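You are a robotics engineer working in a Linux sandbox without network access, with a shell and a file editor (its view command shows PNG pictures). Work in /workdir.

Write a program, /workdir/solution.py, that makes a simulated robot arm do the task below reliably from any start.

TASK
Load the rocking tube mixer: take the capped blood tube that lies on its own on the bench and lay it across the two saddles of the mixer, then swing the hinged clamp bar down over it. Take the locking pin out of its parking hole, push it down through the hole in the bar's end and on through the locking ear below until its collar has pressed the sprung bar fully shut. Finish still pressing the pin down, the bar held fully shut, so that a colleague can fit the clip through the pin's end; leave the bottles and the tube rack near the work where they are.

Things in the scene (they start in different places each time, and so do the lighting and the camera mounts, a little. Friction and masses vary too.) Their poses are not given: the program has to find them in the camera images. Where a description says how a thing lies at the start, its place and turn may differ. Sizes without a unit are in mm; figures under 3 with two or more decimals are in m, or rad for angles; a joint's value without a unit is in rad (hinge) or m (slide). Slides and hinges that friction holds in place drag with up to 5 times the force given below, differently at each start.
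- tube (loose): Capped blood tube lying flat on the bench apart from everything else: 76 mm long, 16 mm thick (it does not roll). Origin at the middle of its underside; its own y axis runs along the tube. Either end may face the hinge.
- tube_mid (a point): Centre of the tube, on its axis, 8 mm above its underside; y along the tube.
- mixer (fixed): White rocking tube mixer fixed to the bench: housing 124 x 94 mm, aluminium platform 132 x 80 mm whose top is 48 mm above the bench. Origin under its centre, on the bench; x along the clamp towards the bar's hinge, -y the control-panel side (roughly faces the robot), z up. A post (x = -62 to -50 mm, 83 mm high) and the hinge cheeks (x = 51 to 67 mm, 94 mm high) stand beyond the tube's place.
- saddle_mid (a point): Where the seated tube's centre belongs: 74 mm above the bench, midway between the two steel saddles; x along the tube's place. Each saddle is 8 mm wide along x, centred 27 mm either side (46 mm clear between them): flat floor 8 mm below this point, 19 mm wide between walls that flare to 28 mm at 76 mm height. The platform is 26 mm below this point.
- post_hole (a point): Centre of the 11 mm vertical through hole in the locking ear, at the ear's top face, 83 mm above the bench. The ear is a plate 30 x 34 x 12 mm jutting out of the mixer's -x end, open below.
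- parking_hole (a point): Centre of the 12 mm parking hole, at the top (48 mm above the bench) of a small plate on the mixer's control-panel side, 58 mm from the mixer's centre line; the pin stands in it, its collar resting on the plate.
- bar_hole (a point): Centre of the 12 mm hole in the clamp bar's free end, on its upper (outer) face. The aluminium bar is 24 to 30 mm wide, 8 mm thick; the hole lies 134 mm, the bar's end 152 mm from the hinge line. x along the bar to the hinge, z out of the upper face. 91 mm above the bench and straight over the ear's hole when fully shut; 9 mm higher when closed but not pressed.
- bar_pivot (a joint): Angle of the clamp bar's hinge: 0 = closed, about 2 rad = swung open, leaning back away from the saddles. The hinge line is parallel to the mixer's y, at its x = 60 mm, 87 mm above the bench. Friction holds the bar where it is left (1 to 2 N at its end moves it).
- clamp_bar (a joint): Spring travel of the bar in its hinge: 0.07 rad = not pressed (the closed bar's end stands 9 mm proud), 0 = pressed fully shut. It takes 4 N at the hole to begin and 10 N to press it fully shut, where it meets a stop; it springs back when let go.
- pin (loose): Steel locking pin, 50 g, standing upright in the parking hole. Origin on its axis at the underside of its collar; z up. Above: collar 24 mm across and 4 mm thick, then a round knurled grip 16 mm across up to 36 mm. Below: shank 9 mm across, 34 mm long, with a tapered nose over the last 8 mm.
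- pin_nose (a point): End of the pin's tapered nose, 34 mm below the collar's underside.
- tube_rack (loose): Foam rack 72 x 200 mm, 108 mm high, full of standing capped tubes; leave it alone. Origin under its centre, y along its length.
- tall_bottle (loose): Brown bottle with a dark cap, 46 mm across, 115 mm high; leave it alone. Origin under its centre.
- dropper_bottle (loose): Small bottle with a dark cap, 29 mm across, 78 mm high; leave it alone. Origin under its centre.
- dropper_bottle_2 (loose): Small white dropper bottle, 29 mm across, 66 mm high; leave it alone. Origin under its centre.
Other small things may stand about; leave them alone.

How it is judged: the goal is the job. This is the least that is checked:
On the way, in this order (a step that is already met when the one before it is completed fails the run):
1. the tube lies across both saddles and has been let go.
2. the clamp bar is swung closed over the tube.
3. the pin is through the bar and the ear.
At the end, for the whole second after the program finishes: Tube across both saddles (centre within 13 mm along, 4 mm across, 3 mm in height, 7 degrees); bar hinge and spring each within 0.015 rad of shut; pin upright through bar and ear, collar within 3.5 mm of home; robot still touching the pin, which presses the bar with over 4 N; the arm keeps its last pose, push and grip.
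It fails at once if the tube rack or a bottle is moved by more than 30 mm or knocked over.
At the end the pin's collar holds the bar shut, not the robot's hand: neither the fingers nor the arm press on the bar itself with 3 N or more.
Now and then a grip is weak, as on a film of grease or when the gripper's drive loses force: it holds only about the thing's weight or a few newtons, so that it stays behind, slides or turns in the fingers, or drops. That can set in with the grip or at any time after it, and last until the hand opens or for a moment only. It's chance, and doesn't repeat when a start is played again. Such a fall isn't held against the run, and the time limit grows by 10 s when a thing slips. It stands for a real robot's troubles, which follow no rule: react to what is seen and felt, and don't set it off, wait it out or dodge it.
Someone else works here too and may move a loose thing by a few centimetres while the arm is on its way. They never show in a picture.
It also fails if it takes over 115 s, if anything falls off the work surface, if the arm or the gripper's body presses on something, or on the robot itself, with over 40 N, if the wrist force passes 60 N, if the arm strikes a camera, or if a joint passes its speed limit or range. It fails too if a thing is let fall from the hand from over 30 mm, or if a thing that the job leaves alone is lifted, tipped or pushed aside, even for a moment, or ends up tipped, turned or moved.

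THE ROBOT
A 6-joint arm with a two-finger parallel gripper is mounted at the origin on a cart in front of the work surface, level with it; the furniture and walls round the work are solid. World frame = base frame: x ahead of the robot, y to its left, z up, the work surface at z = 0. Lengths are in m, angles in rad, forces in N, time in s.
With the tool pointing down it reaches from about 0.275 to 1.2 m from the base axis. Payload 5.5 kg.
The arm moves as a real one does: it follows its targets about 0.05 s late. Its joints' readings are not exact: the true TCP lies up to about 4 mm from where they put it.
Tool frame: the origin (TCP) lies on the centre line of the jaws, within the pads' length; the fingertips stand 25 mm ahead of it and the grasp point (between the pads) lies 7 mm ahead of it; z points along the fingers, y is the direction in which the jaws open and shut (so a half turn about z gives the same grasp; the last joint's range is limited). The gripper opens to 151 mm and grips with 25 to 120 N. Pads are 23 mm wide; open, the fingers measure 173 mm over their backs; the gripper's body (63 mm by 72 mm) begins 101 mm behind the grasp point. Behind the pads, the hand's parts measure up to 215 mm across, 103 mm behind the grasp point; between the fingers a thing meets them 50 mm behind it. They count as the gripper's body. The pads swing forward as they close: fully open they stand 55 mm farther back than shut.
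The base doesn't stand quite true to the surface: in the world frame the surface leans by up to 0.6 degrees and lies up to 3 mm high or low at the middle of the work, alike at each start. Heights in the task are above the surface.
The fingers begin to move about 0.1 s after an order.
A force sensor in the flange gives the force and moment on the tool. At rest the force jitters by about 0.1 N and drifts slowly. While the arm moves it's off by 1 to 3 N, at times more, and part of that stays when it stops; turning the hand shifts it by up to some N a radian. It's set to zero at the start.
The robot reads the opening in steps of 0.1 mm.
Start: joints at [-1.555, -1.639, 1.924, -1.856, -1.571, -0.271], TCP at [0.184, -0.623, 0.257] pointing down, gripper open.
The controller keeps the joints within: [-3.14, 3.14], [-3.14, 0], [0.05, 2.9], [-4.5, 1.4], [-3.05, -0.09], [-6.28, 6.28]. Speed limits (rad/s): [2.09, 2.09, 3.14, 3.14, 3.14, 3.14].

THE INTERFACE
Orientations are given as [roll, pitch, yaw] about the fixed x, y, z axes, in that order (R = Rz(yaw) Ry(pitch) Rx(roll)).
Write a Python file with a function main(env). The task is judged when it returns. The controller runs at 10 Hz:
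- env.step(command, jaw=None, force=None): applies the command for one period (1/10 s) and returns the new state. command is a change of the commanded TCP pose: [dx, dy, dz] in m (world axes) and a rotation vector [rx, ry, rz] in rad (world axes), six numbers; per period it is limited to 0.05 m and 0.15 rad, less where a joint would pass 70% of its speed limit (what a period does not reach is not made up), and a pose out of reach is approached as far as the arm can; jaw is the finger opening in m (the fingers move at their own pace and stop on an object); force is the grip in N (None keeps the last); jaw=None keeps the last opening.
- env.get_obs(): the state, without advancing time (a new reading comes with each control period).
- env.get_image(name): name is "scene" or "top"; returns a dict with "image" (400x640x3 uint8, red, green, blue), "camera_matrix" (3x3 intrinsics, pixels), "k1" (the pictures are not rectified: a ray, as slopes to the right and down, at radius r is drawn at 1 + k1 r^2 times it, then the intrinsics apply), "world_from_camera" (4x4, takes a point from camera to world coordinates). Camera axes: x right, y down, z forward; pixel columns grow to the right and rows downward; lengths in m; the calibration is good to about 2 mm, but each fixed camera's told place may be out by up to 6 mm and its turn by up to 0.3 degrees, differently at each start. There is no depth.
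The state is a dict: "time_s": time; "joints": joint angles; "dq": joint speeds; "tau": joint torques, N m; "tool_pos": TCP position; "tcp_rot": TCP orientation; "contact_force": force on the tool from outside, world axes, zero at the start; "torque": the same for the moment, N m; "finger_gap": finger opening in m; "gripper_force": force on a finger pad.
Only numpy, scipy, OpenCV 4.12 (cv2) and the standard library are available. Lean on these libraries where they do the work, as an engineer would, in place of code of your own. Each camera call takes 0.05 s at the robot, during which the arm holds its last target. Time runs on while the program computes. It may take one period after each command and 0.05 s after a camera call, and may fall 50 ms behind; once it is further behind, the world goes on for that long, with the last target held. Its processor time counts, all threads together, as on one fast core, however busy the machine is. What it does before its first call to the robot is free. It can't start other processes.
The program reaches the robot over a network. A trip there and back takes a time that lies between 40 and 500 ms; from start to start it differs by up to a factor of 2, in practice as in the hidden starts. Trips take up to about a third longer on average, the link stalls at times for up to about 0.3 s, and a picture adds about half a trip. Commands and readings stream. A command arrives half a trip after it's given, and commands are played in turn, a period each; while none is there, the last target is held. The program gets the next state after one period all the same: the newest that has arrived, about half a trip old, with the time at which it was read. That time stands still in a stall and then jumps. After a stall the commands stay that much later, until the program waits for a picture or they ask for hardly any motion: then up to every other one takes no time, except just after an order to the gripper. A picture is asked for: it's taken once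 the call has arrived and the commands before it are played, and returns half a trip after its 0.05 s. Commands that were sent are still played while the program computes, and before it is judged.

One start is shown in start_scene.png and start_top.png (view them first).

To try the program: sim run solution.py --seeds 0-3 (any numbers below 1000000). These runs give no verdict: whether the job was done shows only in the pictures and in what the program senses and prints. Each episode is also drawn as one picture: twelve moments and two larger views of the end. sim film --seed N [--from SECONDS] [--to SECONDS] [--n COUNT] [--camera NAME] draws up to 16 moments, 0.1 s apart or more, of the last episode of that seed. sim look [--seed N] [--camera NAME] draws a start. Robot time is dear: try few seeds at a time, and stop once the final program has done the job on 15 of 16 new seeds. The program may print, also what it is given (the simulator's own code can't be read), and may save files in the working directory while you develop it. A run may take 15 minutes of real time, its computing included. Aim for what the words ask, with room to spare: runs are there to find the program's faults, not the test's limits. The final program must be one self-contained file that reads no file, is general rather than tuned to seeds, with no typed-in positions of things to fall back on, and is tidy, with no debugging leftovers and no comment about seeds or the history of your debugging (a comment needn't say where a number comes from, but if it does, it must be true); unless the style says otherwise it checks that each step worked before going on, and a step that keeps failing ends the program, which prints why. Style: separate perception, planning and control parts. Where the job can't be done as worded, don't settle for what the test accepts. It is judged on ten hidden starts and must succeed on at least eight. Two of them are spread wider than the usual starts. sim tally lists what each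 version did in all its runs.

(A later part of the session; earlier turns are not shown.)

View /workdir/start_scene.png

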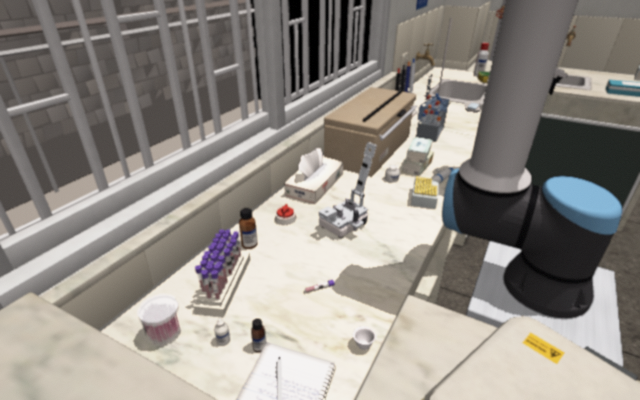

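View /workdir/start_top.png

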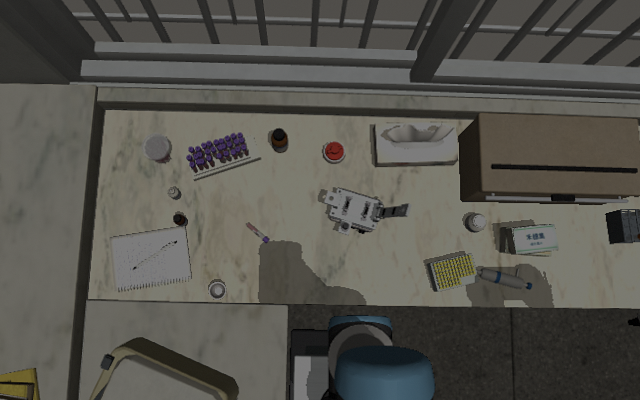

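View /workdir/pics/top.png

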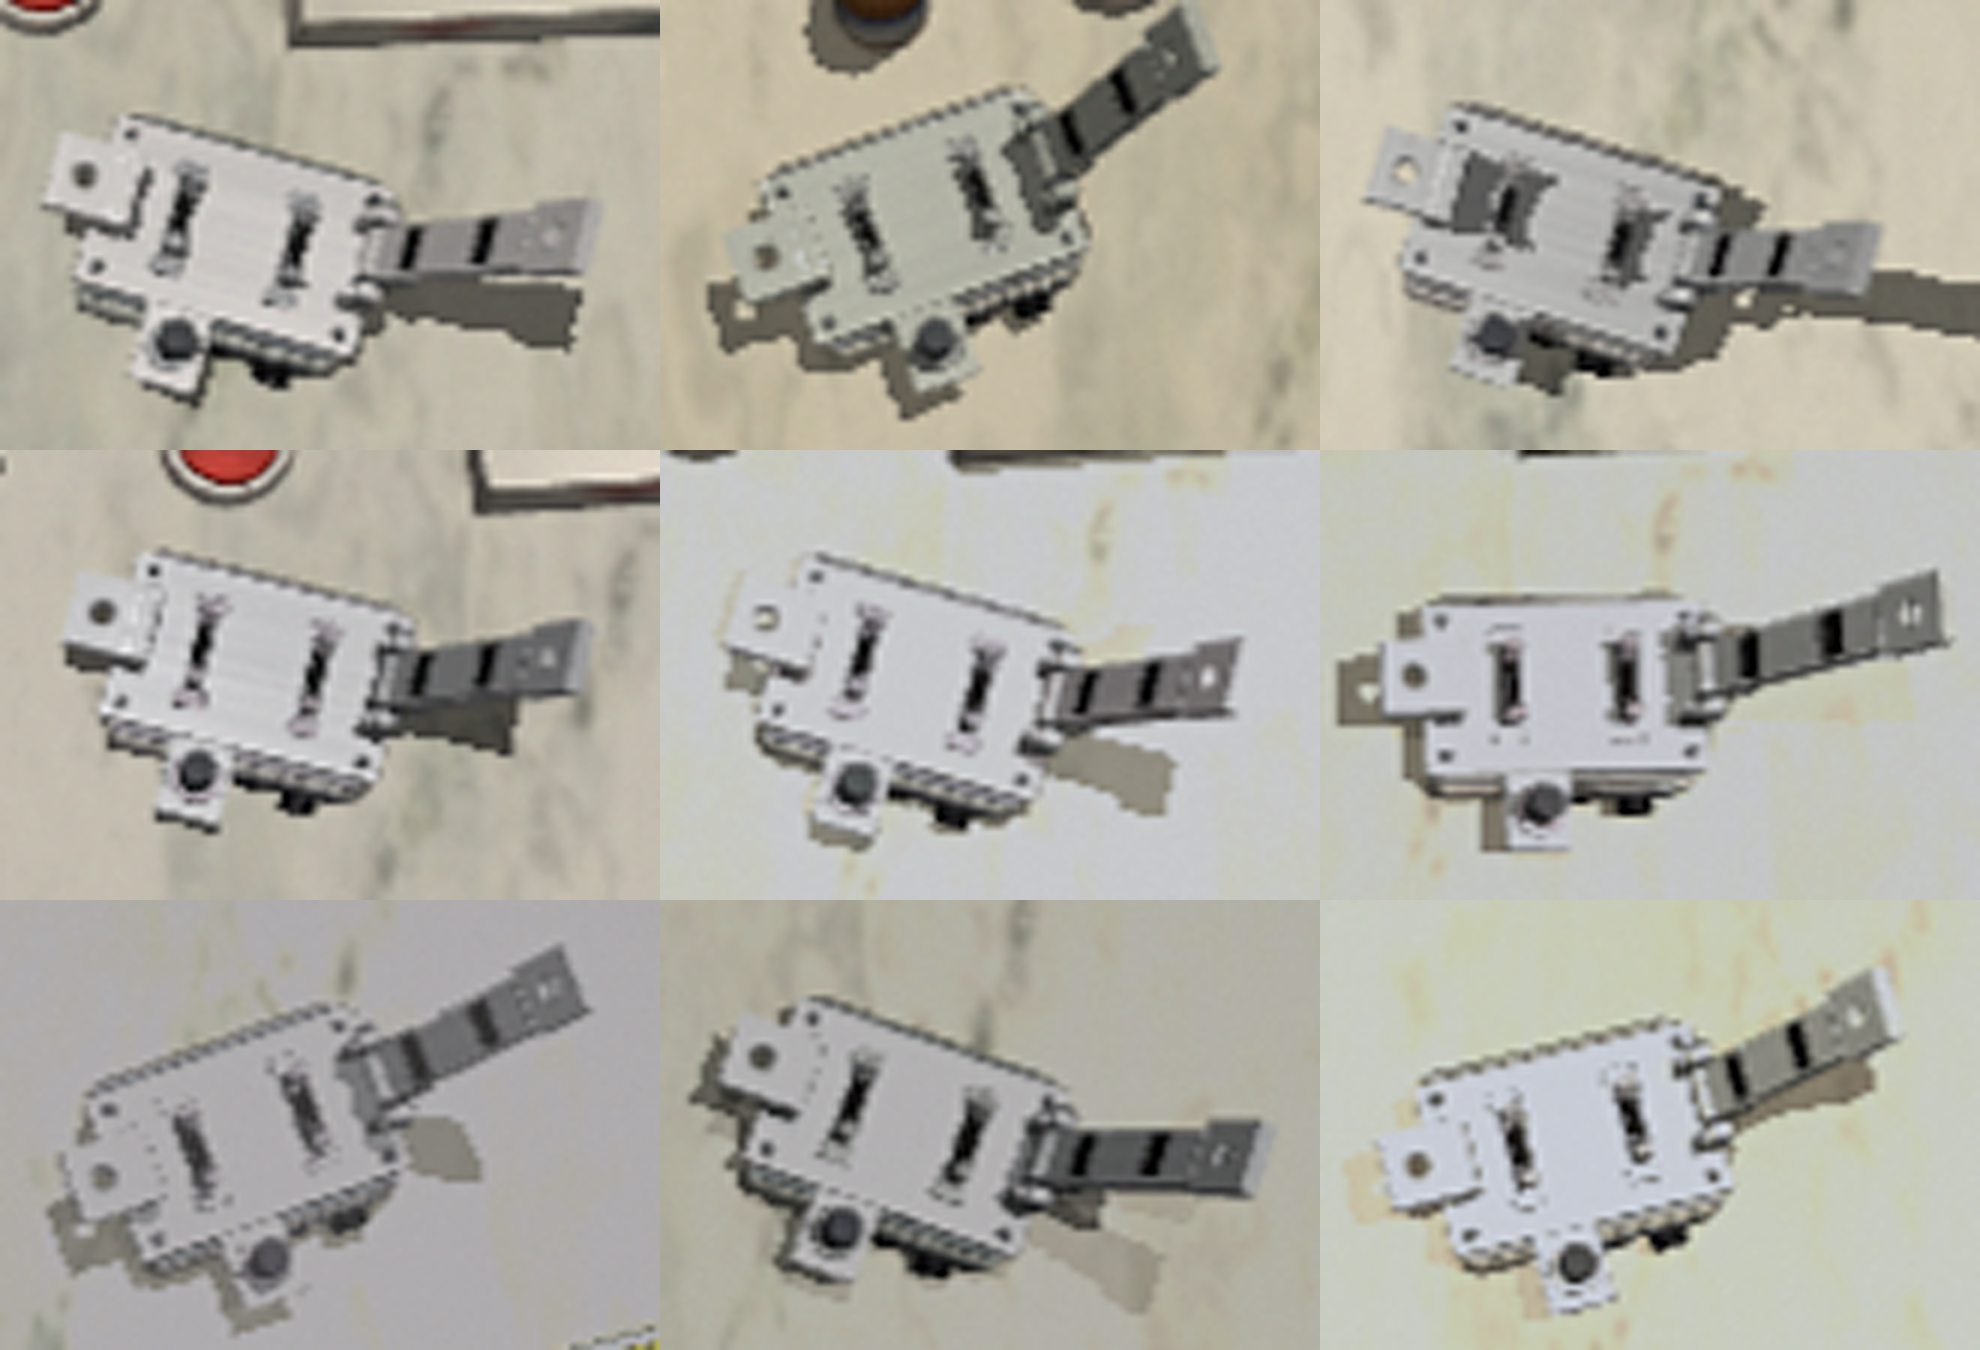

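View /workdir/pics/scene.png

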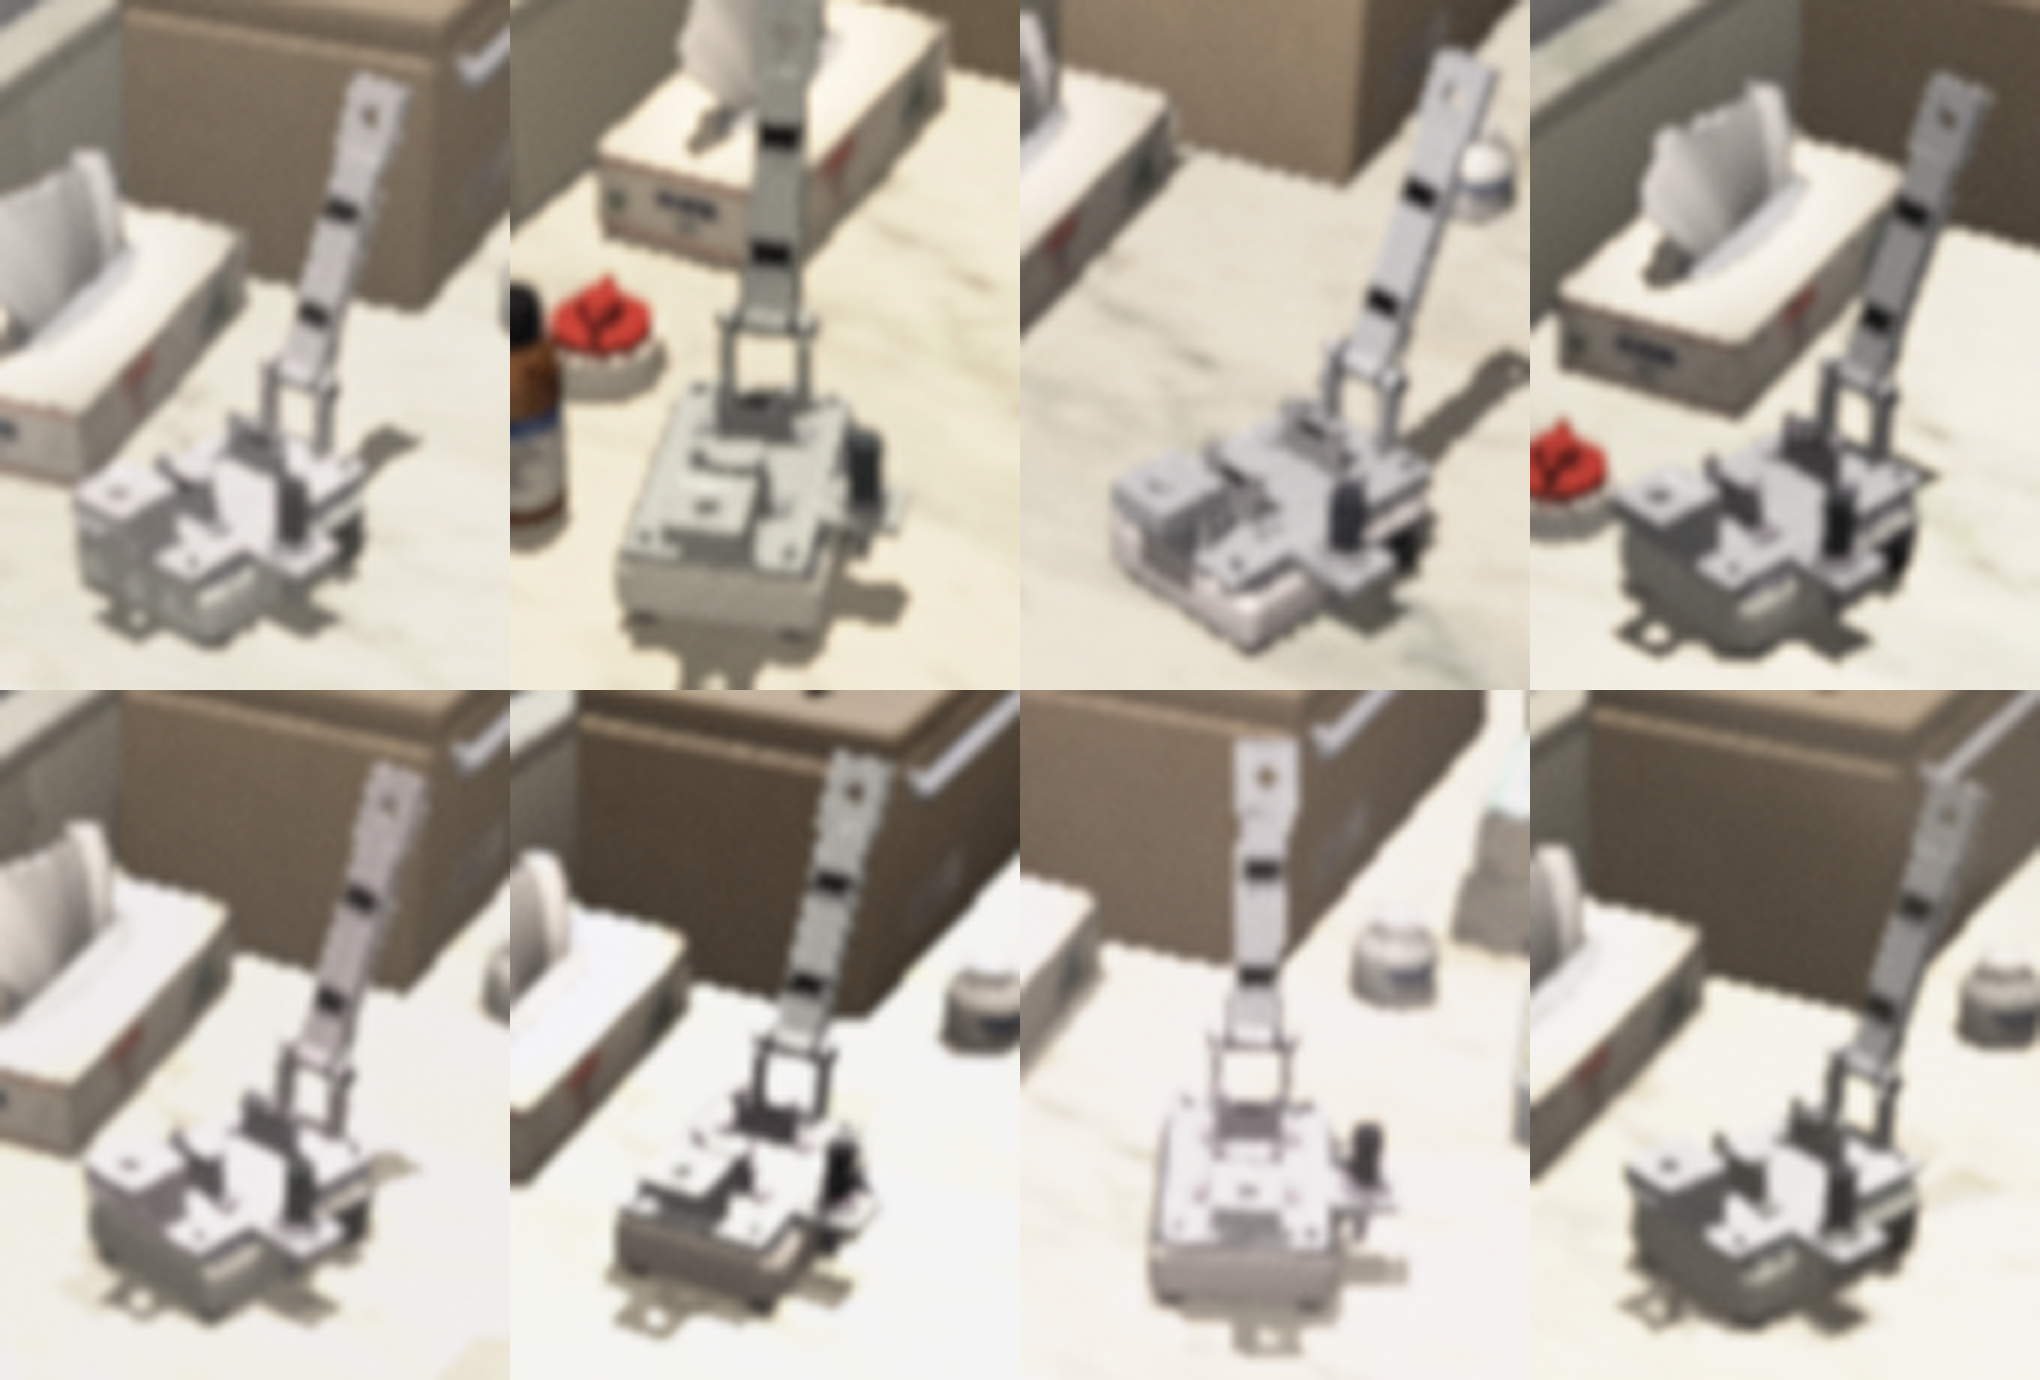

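```bash
cd /workdir; cat > p0.py <<'E'
import pickle,cv2,numpy as np,time
from scipy import ndimage,optimize
class View:
    def __init__(s,shot):
        s.rgb=shot['image'].astype(np.float32); s.K=shot['camera_matrix']; s.k1=shot['k1']
        T=shot['world_from_camera']; s.R=T[:3,:3]; s.c=T[:3,3].copy(); s.gray=s.rgb.mean(2)
    def project(s,p):
        q=(np.asarray(p)-s.c)@s.R; u=q[...,:2]/q[...,2:]
        u=u*(1+s.k1*(u*u).sum(-1,keepdims=True))
        return u*s.K[[0,1],[0,1]]+s.K[:2,2]
    def on_plane(s,px,z):
        u=cv2.undistortPoints(np.asarray(px,float).reshape(-1,1,2),s.K,np.array([s.k1,0,0,0]))[:,0]
        r=np.c_[u,np.ones(len(u))]@s.R.T
        return s.c+r*((z-s.c[2])/r[:,2:])
    def sample(s,img,p):
        u=s.project(p); return ndimage.map_coordinates(img,[u[...,1],u[...,0]],order=1,mode='nearest')
def place(pose,p):
    pose=np.asarray(pose)[...,None,:]; c,s=np.cos(pose[...,2]),np.sin(pose[...,2])
    return np.stack([pose[...,0]+c*p[:,0]-s*p[:,1],pose[...,1]+s*p[:,0]+c*p[:,1],p[:,2]+0*c],-1)
D=[pickle.load(open(f'data/s{i}.pkl','rb')) for i in range(12)]
if __name__=='__main__':
  dark=np.array([(x,y,66) for x in(-27,27) for y in(-7,0,7)]+[(-18,-58,75)]*2)/1e3
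  light=np.array([(x,y,48) for x in(-8,0,8) for y in(-25,0,25)]+[(x,y,48) for x in (-35,35) for y in (-30,32)])/1e3
  P=[]
  for d in D:
    t=time.time()
    v=View(d['top'][0]); g=cv2.GaussianBlur(v.gray,(0,0),.7)
    dk=1-g/cv2.morphologyEx(g,cv2.MORPH_CLOSE,np.ones((11,11)))
    yy,xx=np.nonzero((dk>.45)); c=v.on_plane(np.c_[xx,yy],.066)
    H=[]
    for a in np.radians(np.arange(-150,-30,4)):
        ps=np.c_[c[:,0]+.027*np.cos(a),c[:,1]+.027*np.sin(a),np.full(len(c),a)]
        s=v.sample(dk,place(ps,dark)); l=v.sample(dk,place(ps,light))
        sc=s.mean(1)+s.min(1)-2*l.mean(1); i=sc.argmax(); H.append((sc[i],*ps[i]))
    H=np.array(sorted(H)[::-1]); b=H[0,1:]
    sec=[h[0] for h in H if np.hypot(*(h[1:3]-b[:2]))>.02][:1]
    dk2=1-g/cv2.morphologyEx(g,cv2.MORPH_CLOSE,np.ones((5,5)))
    def f(q):
        scr=np.array([(a*q[3],b_*q[4],48) for a in(-1,1) for b_ in (-1,1)])/1e3
        p=b+q[:3]*[.001,.001,.02]
        return -v.sample(dk2,place(p,scr)).sum()-.3*v.sample(dk,place(p,dark[:6])).sum()
    r=min((optimize.minimize(f,[0,0,a,57,31],method='Nelder-Mead',options=dict(initial_simplex=np.array([0,0,a,57,31])+np.vstack([np.zeros(5),np.eye(5)]))) for a in(-3,0,3)),key=lambda r:r.fun)
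    p=b+r.x[:3]*[.001,.001,.02];P.append(p)
    print(H[0].round(3),np.round(sec,2),r.x.round(1),round(r.fun,2),time.time()-t)
  np.save('P.npy',P)
  xs,ys=np.meshgrid(np.arange(-110,110,.25),np.arange(60,-90,-.25)); out=[]
  for z in (48,66,83,30):
    pts=np.c_[xs.ravel(),ys.ravel(),np.full(xs.size,z)]/1e3
    acc=0
    for d,p in zip(D,P):
        v=View(d['top'][0]); im=v.sample(v.gray,place(p,pts)).reshape(xs.shape); acc=acc+im/np.percentile(im,90)
    im=cv2.cvtColor(np.clip(acc/12*230,0,255).astype(np.uint8),cv2.COLOR_GRAY2BGR); im[::40,::8]=(0,0,255); im[::8,::40]=(0,0,255); im[240]=(255,0,0); im[:,440]=(255,0,0); out.append(im)
  cv2.imwrite('pics/avg.png',np.vstack([np.hstack(out[:2]),np.hstack(out[2:])]))
E
python3 p0.py
```

View /workdir/pics/avg.png

```text
[ 1.356  0.58  -0.027 -1.85 ] [0.77] [ 1.4 -0.3  0.2 56.5 32. ] -2.76 0.5615801811218262
[ 1.249  0.573  0.161 -1.222] [0.9] [ 0.5  0.  -0.9 56.9 31.2] -2.5 0.8188009262084961
[ 1.215  0.479  0.036 -1.92 ] [0.96] [ 0.1  0.8  1.1 57.6 31.8] -2.59 1.0316565036773682
[ 1.292  0.595  0.046 -1.85 ] [1.] [ 0.6 -0.8  1.5 57.2 32.1] -2.6 0.6694400310516357
[ 1.292  0.558 -0.029 -1.92 ] [0.91] [ 2.1 -1.9  1.8 57.5 32.3] -2.46 0.9610364437103271
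[ 1.436  0.55  -0.068 -1.571] [1.03] [ 3.  -0.7 -0.6 56.9 31.7] -2.32 1.1534321308135986
[ 1.124  0.499 -0.055 -1.222] [0.85] [ 1.1 -1.2  1.2 56.2 31.3] -2.15 0.7016875743865967
[ 1.394  0.539 -0.062 -1.92 ] [0.97] [ 0.8 -0.3 -0.9 56.6 32.5] -2.79 1.0505290031433105
[ 1.299  0.505  0.048 -1.361] [0.95] [ 0.6 -1.9 -0.8 57.7 31.5] -2.62 1.021899700164795
[ 1.327  0.505 -0.    -1.641] [0.94] [-0.5 -0.9  0.2 57.6 32.1] -2.6 1.0329928398132324
[ 1.318  0.548 -0.054 -1.222] [0.67] [ 0.4 -2.8 -1.1 57.2 31.5] -2.43 0.353884220123291
[ 1.08   0.511  0.043 -1.92 ] [0.91] [-0.9  1.5 -0.5 56.5 31. ] -2.46 0.8469929695129395
```

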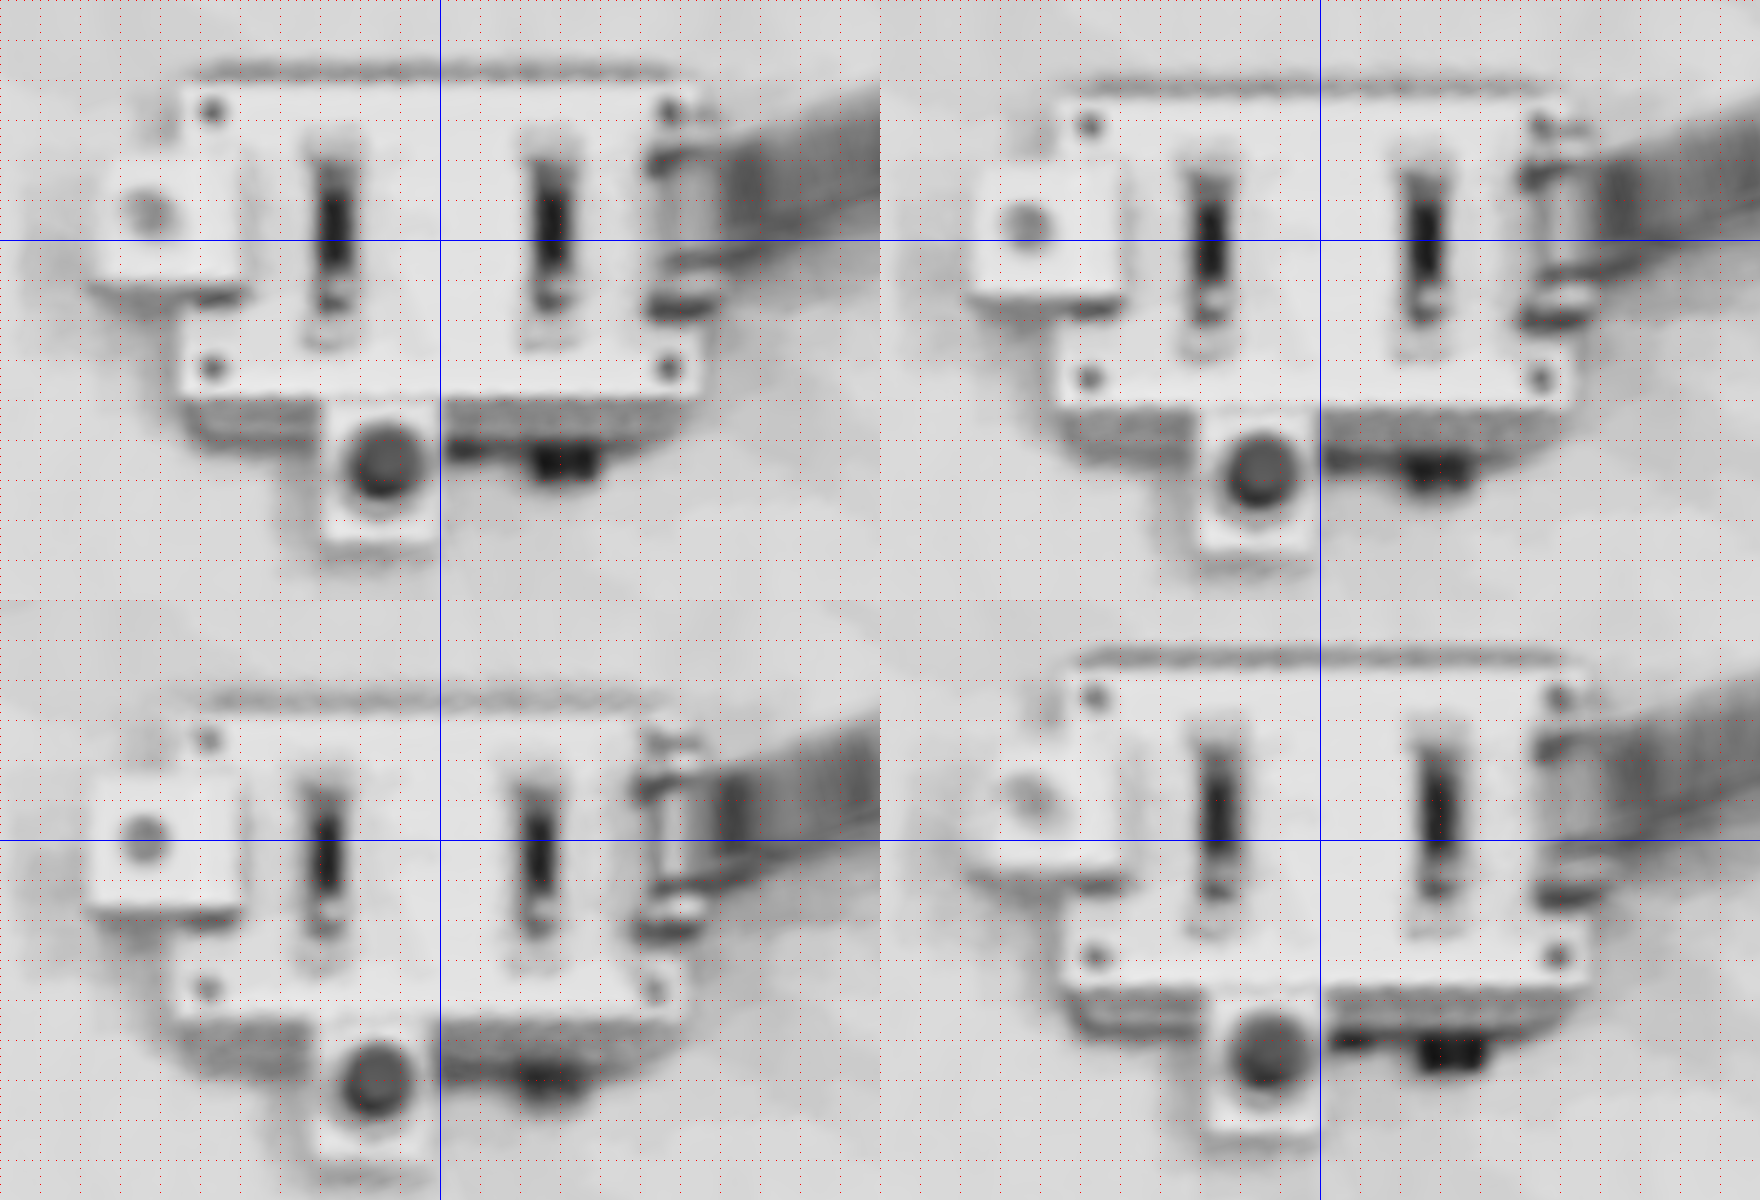

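```bash
cd /workdir; cat > e1.py <<'E'
import numpy as np,pickle
from scipy.spatial.transform import Rotation as Ro
def main(env):
    o=env.get_obs(); S=dict(p=o['tool_pos'].copy(),R=Ro.from_euler('xyz',o['tcp_rot'])); log=[]; ims=[]
    def step(p,R=None,**k):
        R=S['R'] if R is None else R
        o=env.step(np.r_[p-S['p'],(R*S['R'].inv()).as_rotvec()],**k); S['p']=np.array(p);S['R']=R; log.append((S['p'],o)); return o
    def move(p,yaw=None,v=.25,**k):
        p0,R0=S['p'],S['R']; R=R0 if yaw is None else Ro.from_euler('xyz',[np.pi,0,yaw]); w=(R*R0.inv()).as_rotvec()
        n=int(max(np.linalg.norm(p-p0)/v,np.linalg.norm(w)/.8)*10)+4
        for i in range(1,n+1):
            s=.5-.5*np.cos(np.pi*i/n); step(p0+s*(p-p0),Ro.from_rotvec(s*w)*R0,**k)
    def wait(n,**k):
        for i in range(n): o=step(S['p'],**k);k={}
        return o
    def snap(): ims.append((env.get_image('scene'),env.get_image('top'),env.get_obs()))
    a=-1.846; M=Ro.from_euler('z',a); c=np.array([.5814,-.0273,0]); W=lambda *p:c+M.apply(np.array(p)/1e3)
    def show(t,o,f0=0): print(t,round(o['time_s'],2),(M.inv().apply(S['p']-c)*1e3).round(1),(M.inv().apply(o['tool_pos']-c)*1e3).round(2),M.inv().apply(o['contact_force']-f0).round(1),o['finger_gap'].__round__(4),round(o['gripper_force'],1))
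    def probe(d,v,n,th=3):
        f0=wait(5)['contact_force']; print('f0',f0)
        for i in range(n):
            o=step(S['p']+M.apply(d)*v*.1)
            if i%4==0 or np.linalg.norm(o['contact_force']-f0)>1: show('p',o,f0)
            if np.linalg.norm(o['contact_force']-f0)>th: break
        for i in range(6): show('h',wait(1),f0)
    move(np.array([.42,-.35,.36]),a,v=.35); move(W(-130,0,330),a,v=.35); move(W(-130,0,150)); snap()
    for i in range(14): show('j',wait(1,jaw=.05))
    snap()
    wait(1,jaw=0,force=40)
    move(W(-74,0,120)); snap()
    probe([0,0,-1],.005,50)
    move(W(-74,0,125)); move(W(-118,0,125)); move(W(-118,0,98)); probe([1,0,0],.005,70)
    move(W(-118,0,98)); move(W(-118,47,98));move(W(-74,47,98)); probe([0,-1,0],.005,70)
    move(W(-74,47,98));move(W(-100,47,150));move(W(-130,0,150),a+1.57);wait(5,jaw=.05);snap()
    pickle.dump((log,ims),open('e1.pkl','wb'))
E
sim run e1.py --seeds 0; python3 -c "
import pickle,cv2,numpy as np
l,ims=pickle.load(open('e1.pkl','rb'))
cv2.imwrite('pics/e1.png',cv2.resize(np.vstack([np.hstack([i[0]['image'][0:280,200:450,::-1] for i in ims]),np.hstack([i[1]['image'][80:300,220:470,::-1] for i in ims])]),None,fx=2,fy=2))"
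```

View /workdir/pics/e1.png

```text
seed 0: ran (31.38 s)
  peaks (forces smoothed over 0.04 s; joint_speed as a share of its limit): {'wrist_N': 44.16, 'joint_speed': 0.4}
  printed:
    j 5.05 [-130.   -0.  150.] [-129.99   -0.    150.  ] [0.7 3.  0.2] 0.1508 0.0
    j 5.16 [-130.   -0.  150.] [-130.   -0.  150.] [0.8 3.  0.1] 0.1508 0.0
    j 5.26 [-130.   -0.  150.] [-1.3000e+02  1.0000e-02  1.5001e+02] [0.7 3.2 0.2] 0.1508 0.0
    j 5.36 [-130.   -0.  150.] [-1.3000e+02  1.0000e-02  1.5001e+02] [0.6 3.1 0.3] 0.1427 0.0
    j 5.45 [-130.   -0.  150.] [-130.    0.  150.] [0.6 3.2 0.2] 0.1308 0.0
    j 5.56 [-130.   -0.  150.] [-130.    0.  150.] [0.6 3.3 0.2] 0.1128 0.0
    j 5.66 [-130.   -0.  150.] [-130.   -0.  150.] [0.5 3.4 0.1] 0.0931 0.0
    j 5.76 [-130.   -0.  150.] [-130.     -0.    149.99] [ 0.6  3.3 -0.2] 0.0752 0.0
    j 5.86 [-130.   -0.  150.] [-129.99    0.    150.  ] [0.4 3.2 0. ] 0.0592 0.0
    j 5.96 [-130.   -0.  150.] [-129.99   -0.    150.  ] [ 0.5  3.1 -0. ] 0.0501 0.0
    j 6.06 [-130.   -0.  150.] [-130.   -0.  150.] [0.6 3.2 0.2] 0.05 0.0
    j 6.16 [-130.   -0.  150.] [-130.   -0.  150.] [0.5 3.2 0.1] 0.05 0.0
    j 6.26 [-130.   -0.  150.] [-130.      0.    150.01] [0.6 3.2 0.1] 0.05 0.0
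    j 6.36 [-130.   -0.  150.] [-1.3000e+02  1.0000e-02  1.5001e+02] [0.6 3.2 0. ] 0.05 0.0
    f0 [ 2.90942413 -1.14328229  0.1673642 ]
    p 9.2 [-74.    0.  119.5] [-74.   0. 120.] [ 0.2  0.1 -0. ] 0.0 0.0
    p 9.6 [-74.    0.  117.5] [-74.     0.   118.86] [0.5 0.4 0.2] 0.0 0.0
    p 10.0 [-74.    0.  115.5] [-73.99  -0.   116.85] [0.8 0.2 0.1] -0.0 0.0
    p 10.4 [-74.    0.  113.5] [-73.99   0.   114.86] [0.2 0.1 0.1] -0.0 0.0
    p 10.8 [-74.    0.  111.5] [-74.    -0.   112.85] [ 0.5 -0.   0.2] 0.0 0.0
    p 10.9 [-74.   0. 111.] [-74.     0.21 112.65] [ 0.8 -4.4 11.4] -0.0 5.6
    h 11.0 [-74.   0. 111.] [-74.     0.32 112.56] [  1.8 -11.1  22.8] 0.0 11.5
    h 11.1 [-74.   0. 111.] [-74.     0.4  112.47] [  3.3 -17.9  34.7] 0.0001 17.4
    h 11.2 [-74.   0. 111.] [-74.     0.43 112.44] [  3.5 -20.9  38.9] 0.0001 19.6
    h 11.3 [-74.   0. 111.] [-74.     0.44 112.46] [  3.6 -20.4  37.7] 0.0001 19.0
    h 11.4 [-74.   0. 111.] [-74.     0.43 112.46] [  3.7 -20.4  37.8] 0.0001 18.9
    h 11.5 [-74.   0. 111.] [-74.01   0.43 112.46] [  3.5 -20.5  37.4] 0.0001 18.9
    f0 [ 2.50546528 -1.66652563  0.07171301]
    p 13.5 [-117.5    0.    98. ] [-1.180e+02  1.000e-02  9.801e+01] [-0.  0. -0.] 0.0 0.0
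    p 13.9 [-115.5    0.    98. ] [-1.1685e+02  1.0000e-02  9.8010e+01] [-0.4 -0.1  0.3] 0.0 0.0
    p 14.3 [-113.5    0.    98. ] [-1.1485e+02  1.0000e-02  9.8010e+01] [-0.7  0.1  0.1] 0.0 0.0
    p 14.7 [-111.5    0.    98. ] [-112.85    0.     98.  ] [-0.4  0.5 -0.4] -0.0 0.0
    p 15.1 [-109.5    0.    98. ] [-110.85    0.     98.  ] [-0.7  0.3  0.2] 0.0 0.0
    p 15.5 [-107.5    0.    98. ] [-108.85   -0.     98.  ] [-0.1  0.4 -0.1] -0.0 0.0
    p 15.8 [-106.    0.   98.] [-1.0735e+02  1.0000e-02  9.8000e+01] [-0.9  0.6 -0.5] -0.0 0.0
    p 15.9 [-105.5    0.    98. ] [-106.85    0.     98.  ] [-0.8  0.5 -0.4] 0.0 0.0
    p 16.0 [-105.    0.   98.] [-106.35    0.     98.  ] [-0.9  0.3 -0.1] 0.0 0.0
    p 16.1 [-104.5    0.    98. ] [-105.86   -0.     98.  ] [-1.1  0.6 -0.1] 0.0 0.0
    p 16.3 [-103.5    0.    98. ] [-104.85    0.     98.  ] [-0.5  0.4 -0.3] -0.0 0.0
    p 16.5 [-102.5    0.    98. ] [-103.85    0.     98.  ] [-0.9  0.5 -0.3] 0.0 0.0
    p 16.69 [-101.5    0.    98. ] [-102.9     0.     98.01] [-0.9 -0.2 -0.4] -0.0 0.0
    p 16.8 [-101.    0.   98.] [-102.35   -0.     98.  ] [-0.8  0.5 -0.4] 0.0 0.0
    p 16.9 [-100.5    0.    98. ] [-101.85    0.     98.  ] [-0.8  0.9 -0.3] -0.0 0.0
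    p 17.1 [-99.5   0.   98. ] [-1.0085e+02  1.0000e-02  9.8010e+01] [-0.8  0.8  0.1] 0.0 0.0
    p 17.3 [-98.5   0.   98. ] [-1.0004e+02 -1.0000e-02  9.8010e+01] [-4.2  0.4 -0.6] 0.0 2.0
    h 17.4 [-98.5   0.   98. ] [-9.990e+01 -2.000e-02  9.802e+01] [-8.6  0.9 -1.5] -0.0 4.2
    h 17.5 [-98.5   0.   98. ] [-9.978e+01 -3.000e-02  9.803e+01] [-12.9   1.5  -2.6] -0.0 6.5
    h 17.6 [-98.5   0.   98. ] [-9.972e+01 -4.000e-02  9.804e+01] [-14.9   1.8  -3.4] -0.0 7.5
    h 17.7 [-98.5   0.   98. ] [-9.972e+01 -4.000e-02  9.804e+01] [-14.8   1.9  -3.4] -0.0 7.4
    h 17.8 [-98.5   0.   98. ] [-9.972e+01 -4.000e-02  9.804e+01] [-15.    1.7  -3.3] -0.0 7.4
    h 17.9 [-98.5   0.   98. ] [-9.972e+01 -4.000e-02  9.804e+01] [-14.8   1.7  -3.2] -0.0 7.4
    f0 [ 3.41338419 -0.51944076  0.27644427]
    p 19.9 [-74.   46.5  98. ] [-73.99  47.    98.  ] [ 0.3 -0.2 -0.1] 0.0 0.0
    p 20.3 [-74.   44.5  98. ] [-74.02  45.85  98.01] [ 0.6 -0.  -0.1] 0.0 0.0
    p 20.49 [-74.   43.5  98. ] [-74.01  44.89  98.  ] [ 1.   0.2 -0.6] 0.0 0.0
    p 20.59 [-74.  43.  98.] [-74.    44.39  98.  ] [ 0.7  0.8 -0.5] 0.0 0.0
    p 20.7 [-74.   42.5  98. ] [-74.    43.86  98.  ] [ 0.7  0.6 -0.8] -0.0 0.0
    p 20.9 [-74.   41.5  98. ] [-74.    42.86  98.01] [ 0.9  0.1 -0.6] -0.0 0.0
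    p 21.0 [-74.  41.  98.] [-74.    42.36  98.01] [ 1.  -0.2 -0.3] 0.0 0.0
    p 21.1 [-74.   40.5  98. ] [-74.    41.86  98.  ] [ 0.8  0.1 -0.2] 0.0 0.0
    p 21.5 [-74.   38.5  98. ] [-74.    39.85  98.  ] [ 0.5 -0.1 -0.5] -0.0 0.0
    p 21.7 [-74.   37.5  98. ] [-74.    38.86  98.  ] [ 0.9 -0.1 -0.8] 0.0 0.0
    p 21.9 [-74.   36.5  98. ] [-74.    37.86  98.01] [ 0.7  0.1 -0.2] 0.0 0.0
    p 22.3 [-74.   34.5  98. ] [-73.99  35.86  98.01] [ 0.5 -0.  -0.5] -0.0 0.0
    p 22.7 [-74.   32.5  98. ] [-74.    33.85  98.  ] [ 0.8  0.1 -0.6] 0.0 0.0
    p 23.0 [-74.  31.  98.] [-74.    32.36  98.  ] [ 1.1  0.  -0.1] 0.0 0.0
    p 23.1 [-74.   30.5  98. ] [-74.    31.86  98.  ] [ 1.   0.1 -0.2] -0.0 0.0
    p 23.2 [-74.  30.  98.] [-73.99  31.36  98.  ] [ 1.  -0.4 -0.4] 0.0 0.0
    p 23.5 [-74.   28.5  98. ] [-73.99  29.86  98.  ] [ 0.6 -0.1 -0.5] 0.0 0.0
    p 23.6 [-74.  28.  98.] [-74.    29.36  98.  ] [ 0.9  0.4 -0.4] 0.0 0.0
    p 23.7 [-74.   27.5  98. ] [-74.    28.86  98.01] [ 1.4 -0.3 -0. ] -0.0 0.0
    p 23.8 [-74.  27.  98.] [-73.99  28.36  98.01] [ 1.1  0.2 -0.4] -0.0 0.0
    p 23.9 [-74.   26.5  98. ] [-74.    27.86  98.  ] [ 1.   0.1 -0.6] 0.0 0.0
    p 24.0 [-74.  26.  98.] [-73.99  27.36  98.01] [ 1.2 -0.2 -0.8] 0.0 0.0
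    p 24.1 [-74.   25.5  98. ] [-74.    26.86  98.01] [ 1.   0.3 -0.9] 0.0 0.0
    p 24.2 [-74.  25.  98.] [-74.    26.36  98.01] [ 1.1  0.5 -0.5] -0.0 0.0
    p 24.3 [-74.   24.5  98. ] [-74.    25.86  98.  ] [ 1.2  0.6 -0.6] -0.0 0.0
    p 24.4 [-74.  24.  98.] [-74.    25.35  98.  ] [ 1.3  0.4 -0.3] 0.0 0.0
    p 24.5 [-74.   23.5  98. ] [-74.    24.86  98.01] [ 1.4  0.  -0.4] -0.0 0.0
    p 24.7 [-74.   22.5  98. ] [-73.99  24.03  98.05] [ 0.6  3.6 -4.1] -0.0 2.0
    h 24.8 [-74.   22.5  98. ] [-73.99  23.85  98.14] [-0.1  8.6 -8.2] -0.0 4.5
    h 24.9 [-74.   22.5  98. ] [-73.98  23.7   98.23] [ -0.   13.3 -12. ] -0.0 6.8
    h 25.0 [-74.   22.5  98. ] [-73.97  23.63  98.33] [ -0.1  15.4 -13.6] -0.0 7.8
    h 25.1 [-74.   22.5  98. ] [-73.97  23.64  98.33] [  0.   15.1 -13.2] -0.0 7.7
    h 25.2 [-74.   22.5  98. ] [-73.97  23.64  98.34] [ -0.2  15.1 -13.1] -0.0 7.6
    h 25.3 [-74.   22.5  98. ] [-73.97  23.64  98.33] [ -0.1  15.2 -13.1] -0.0 7.6
seed 0 drawn, picture: /workdir/pics/film_13_0.png
1 run
```

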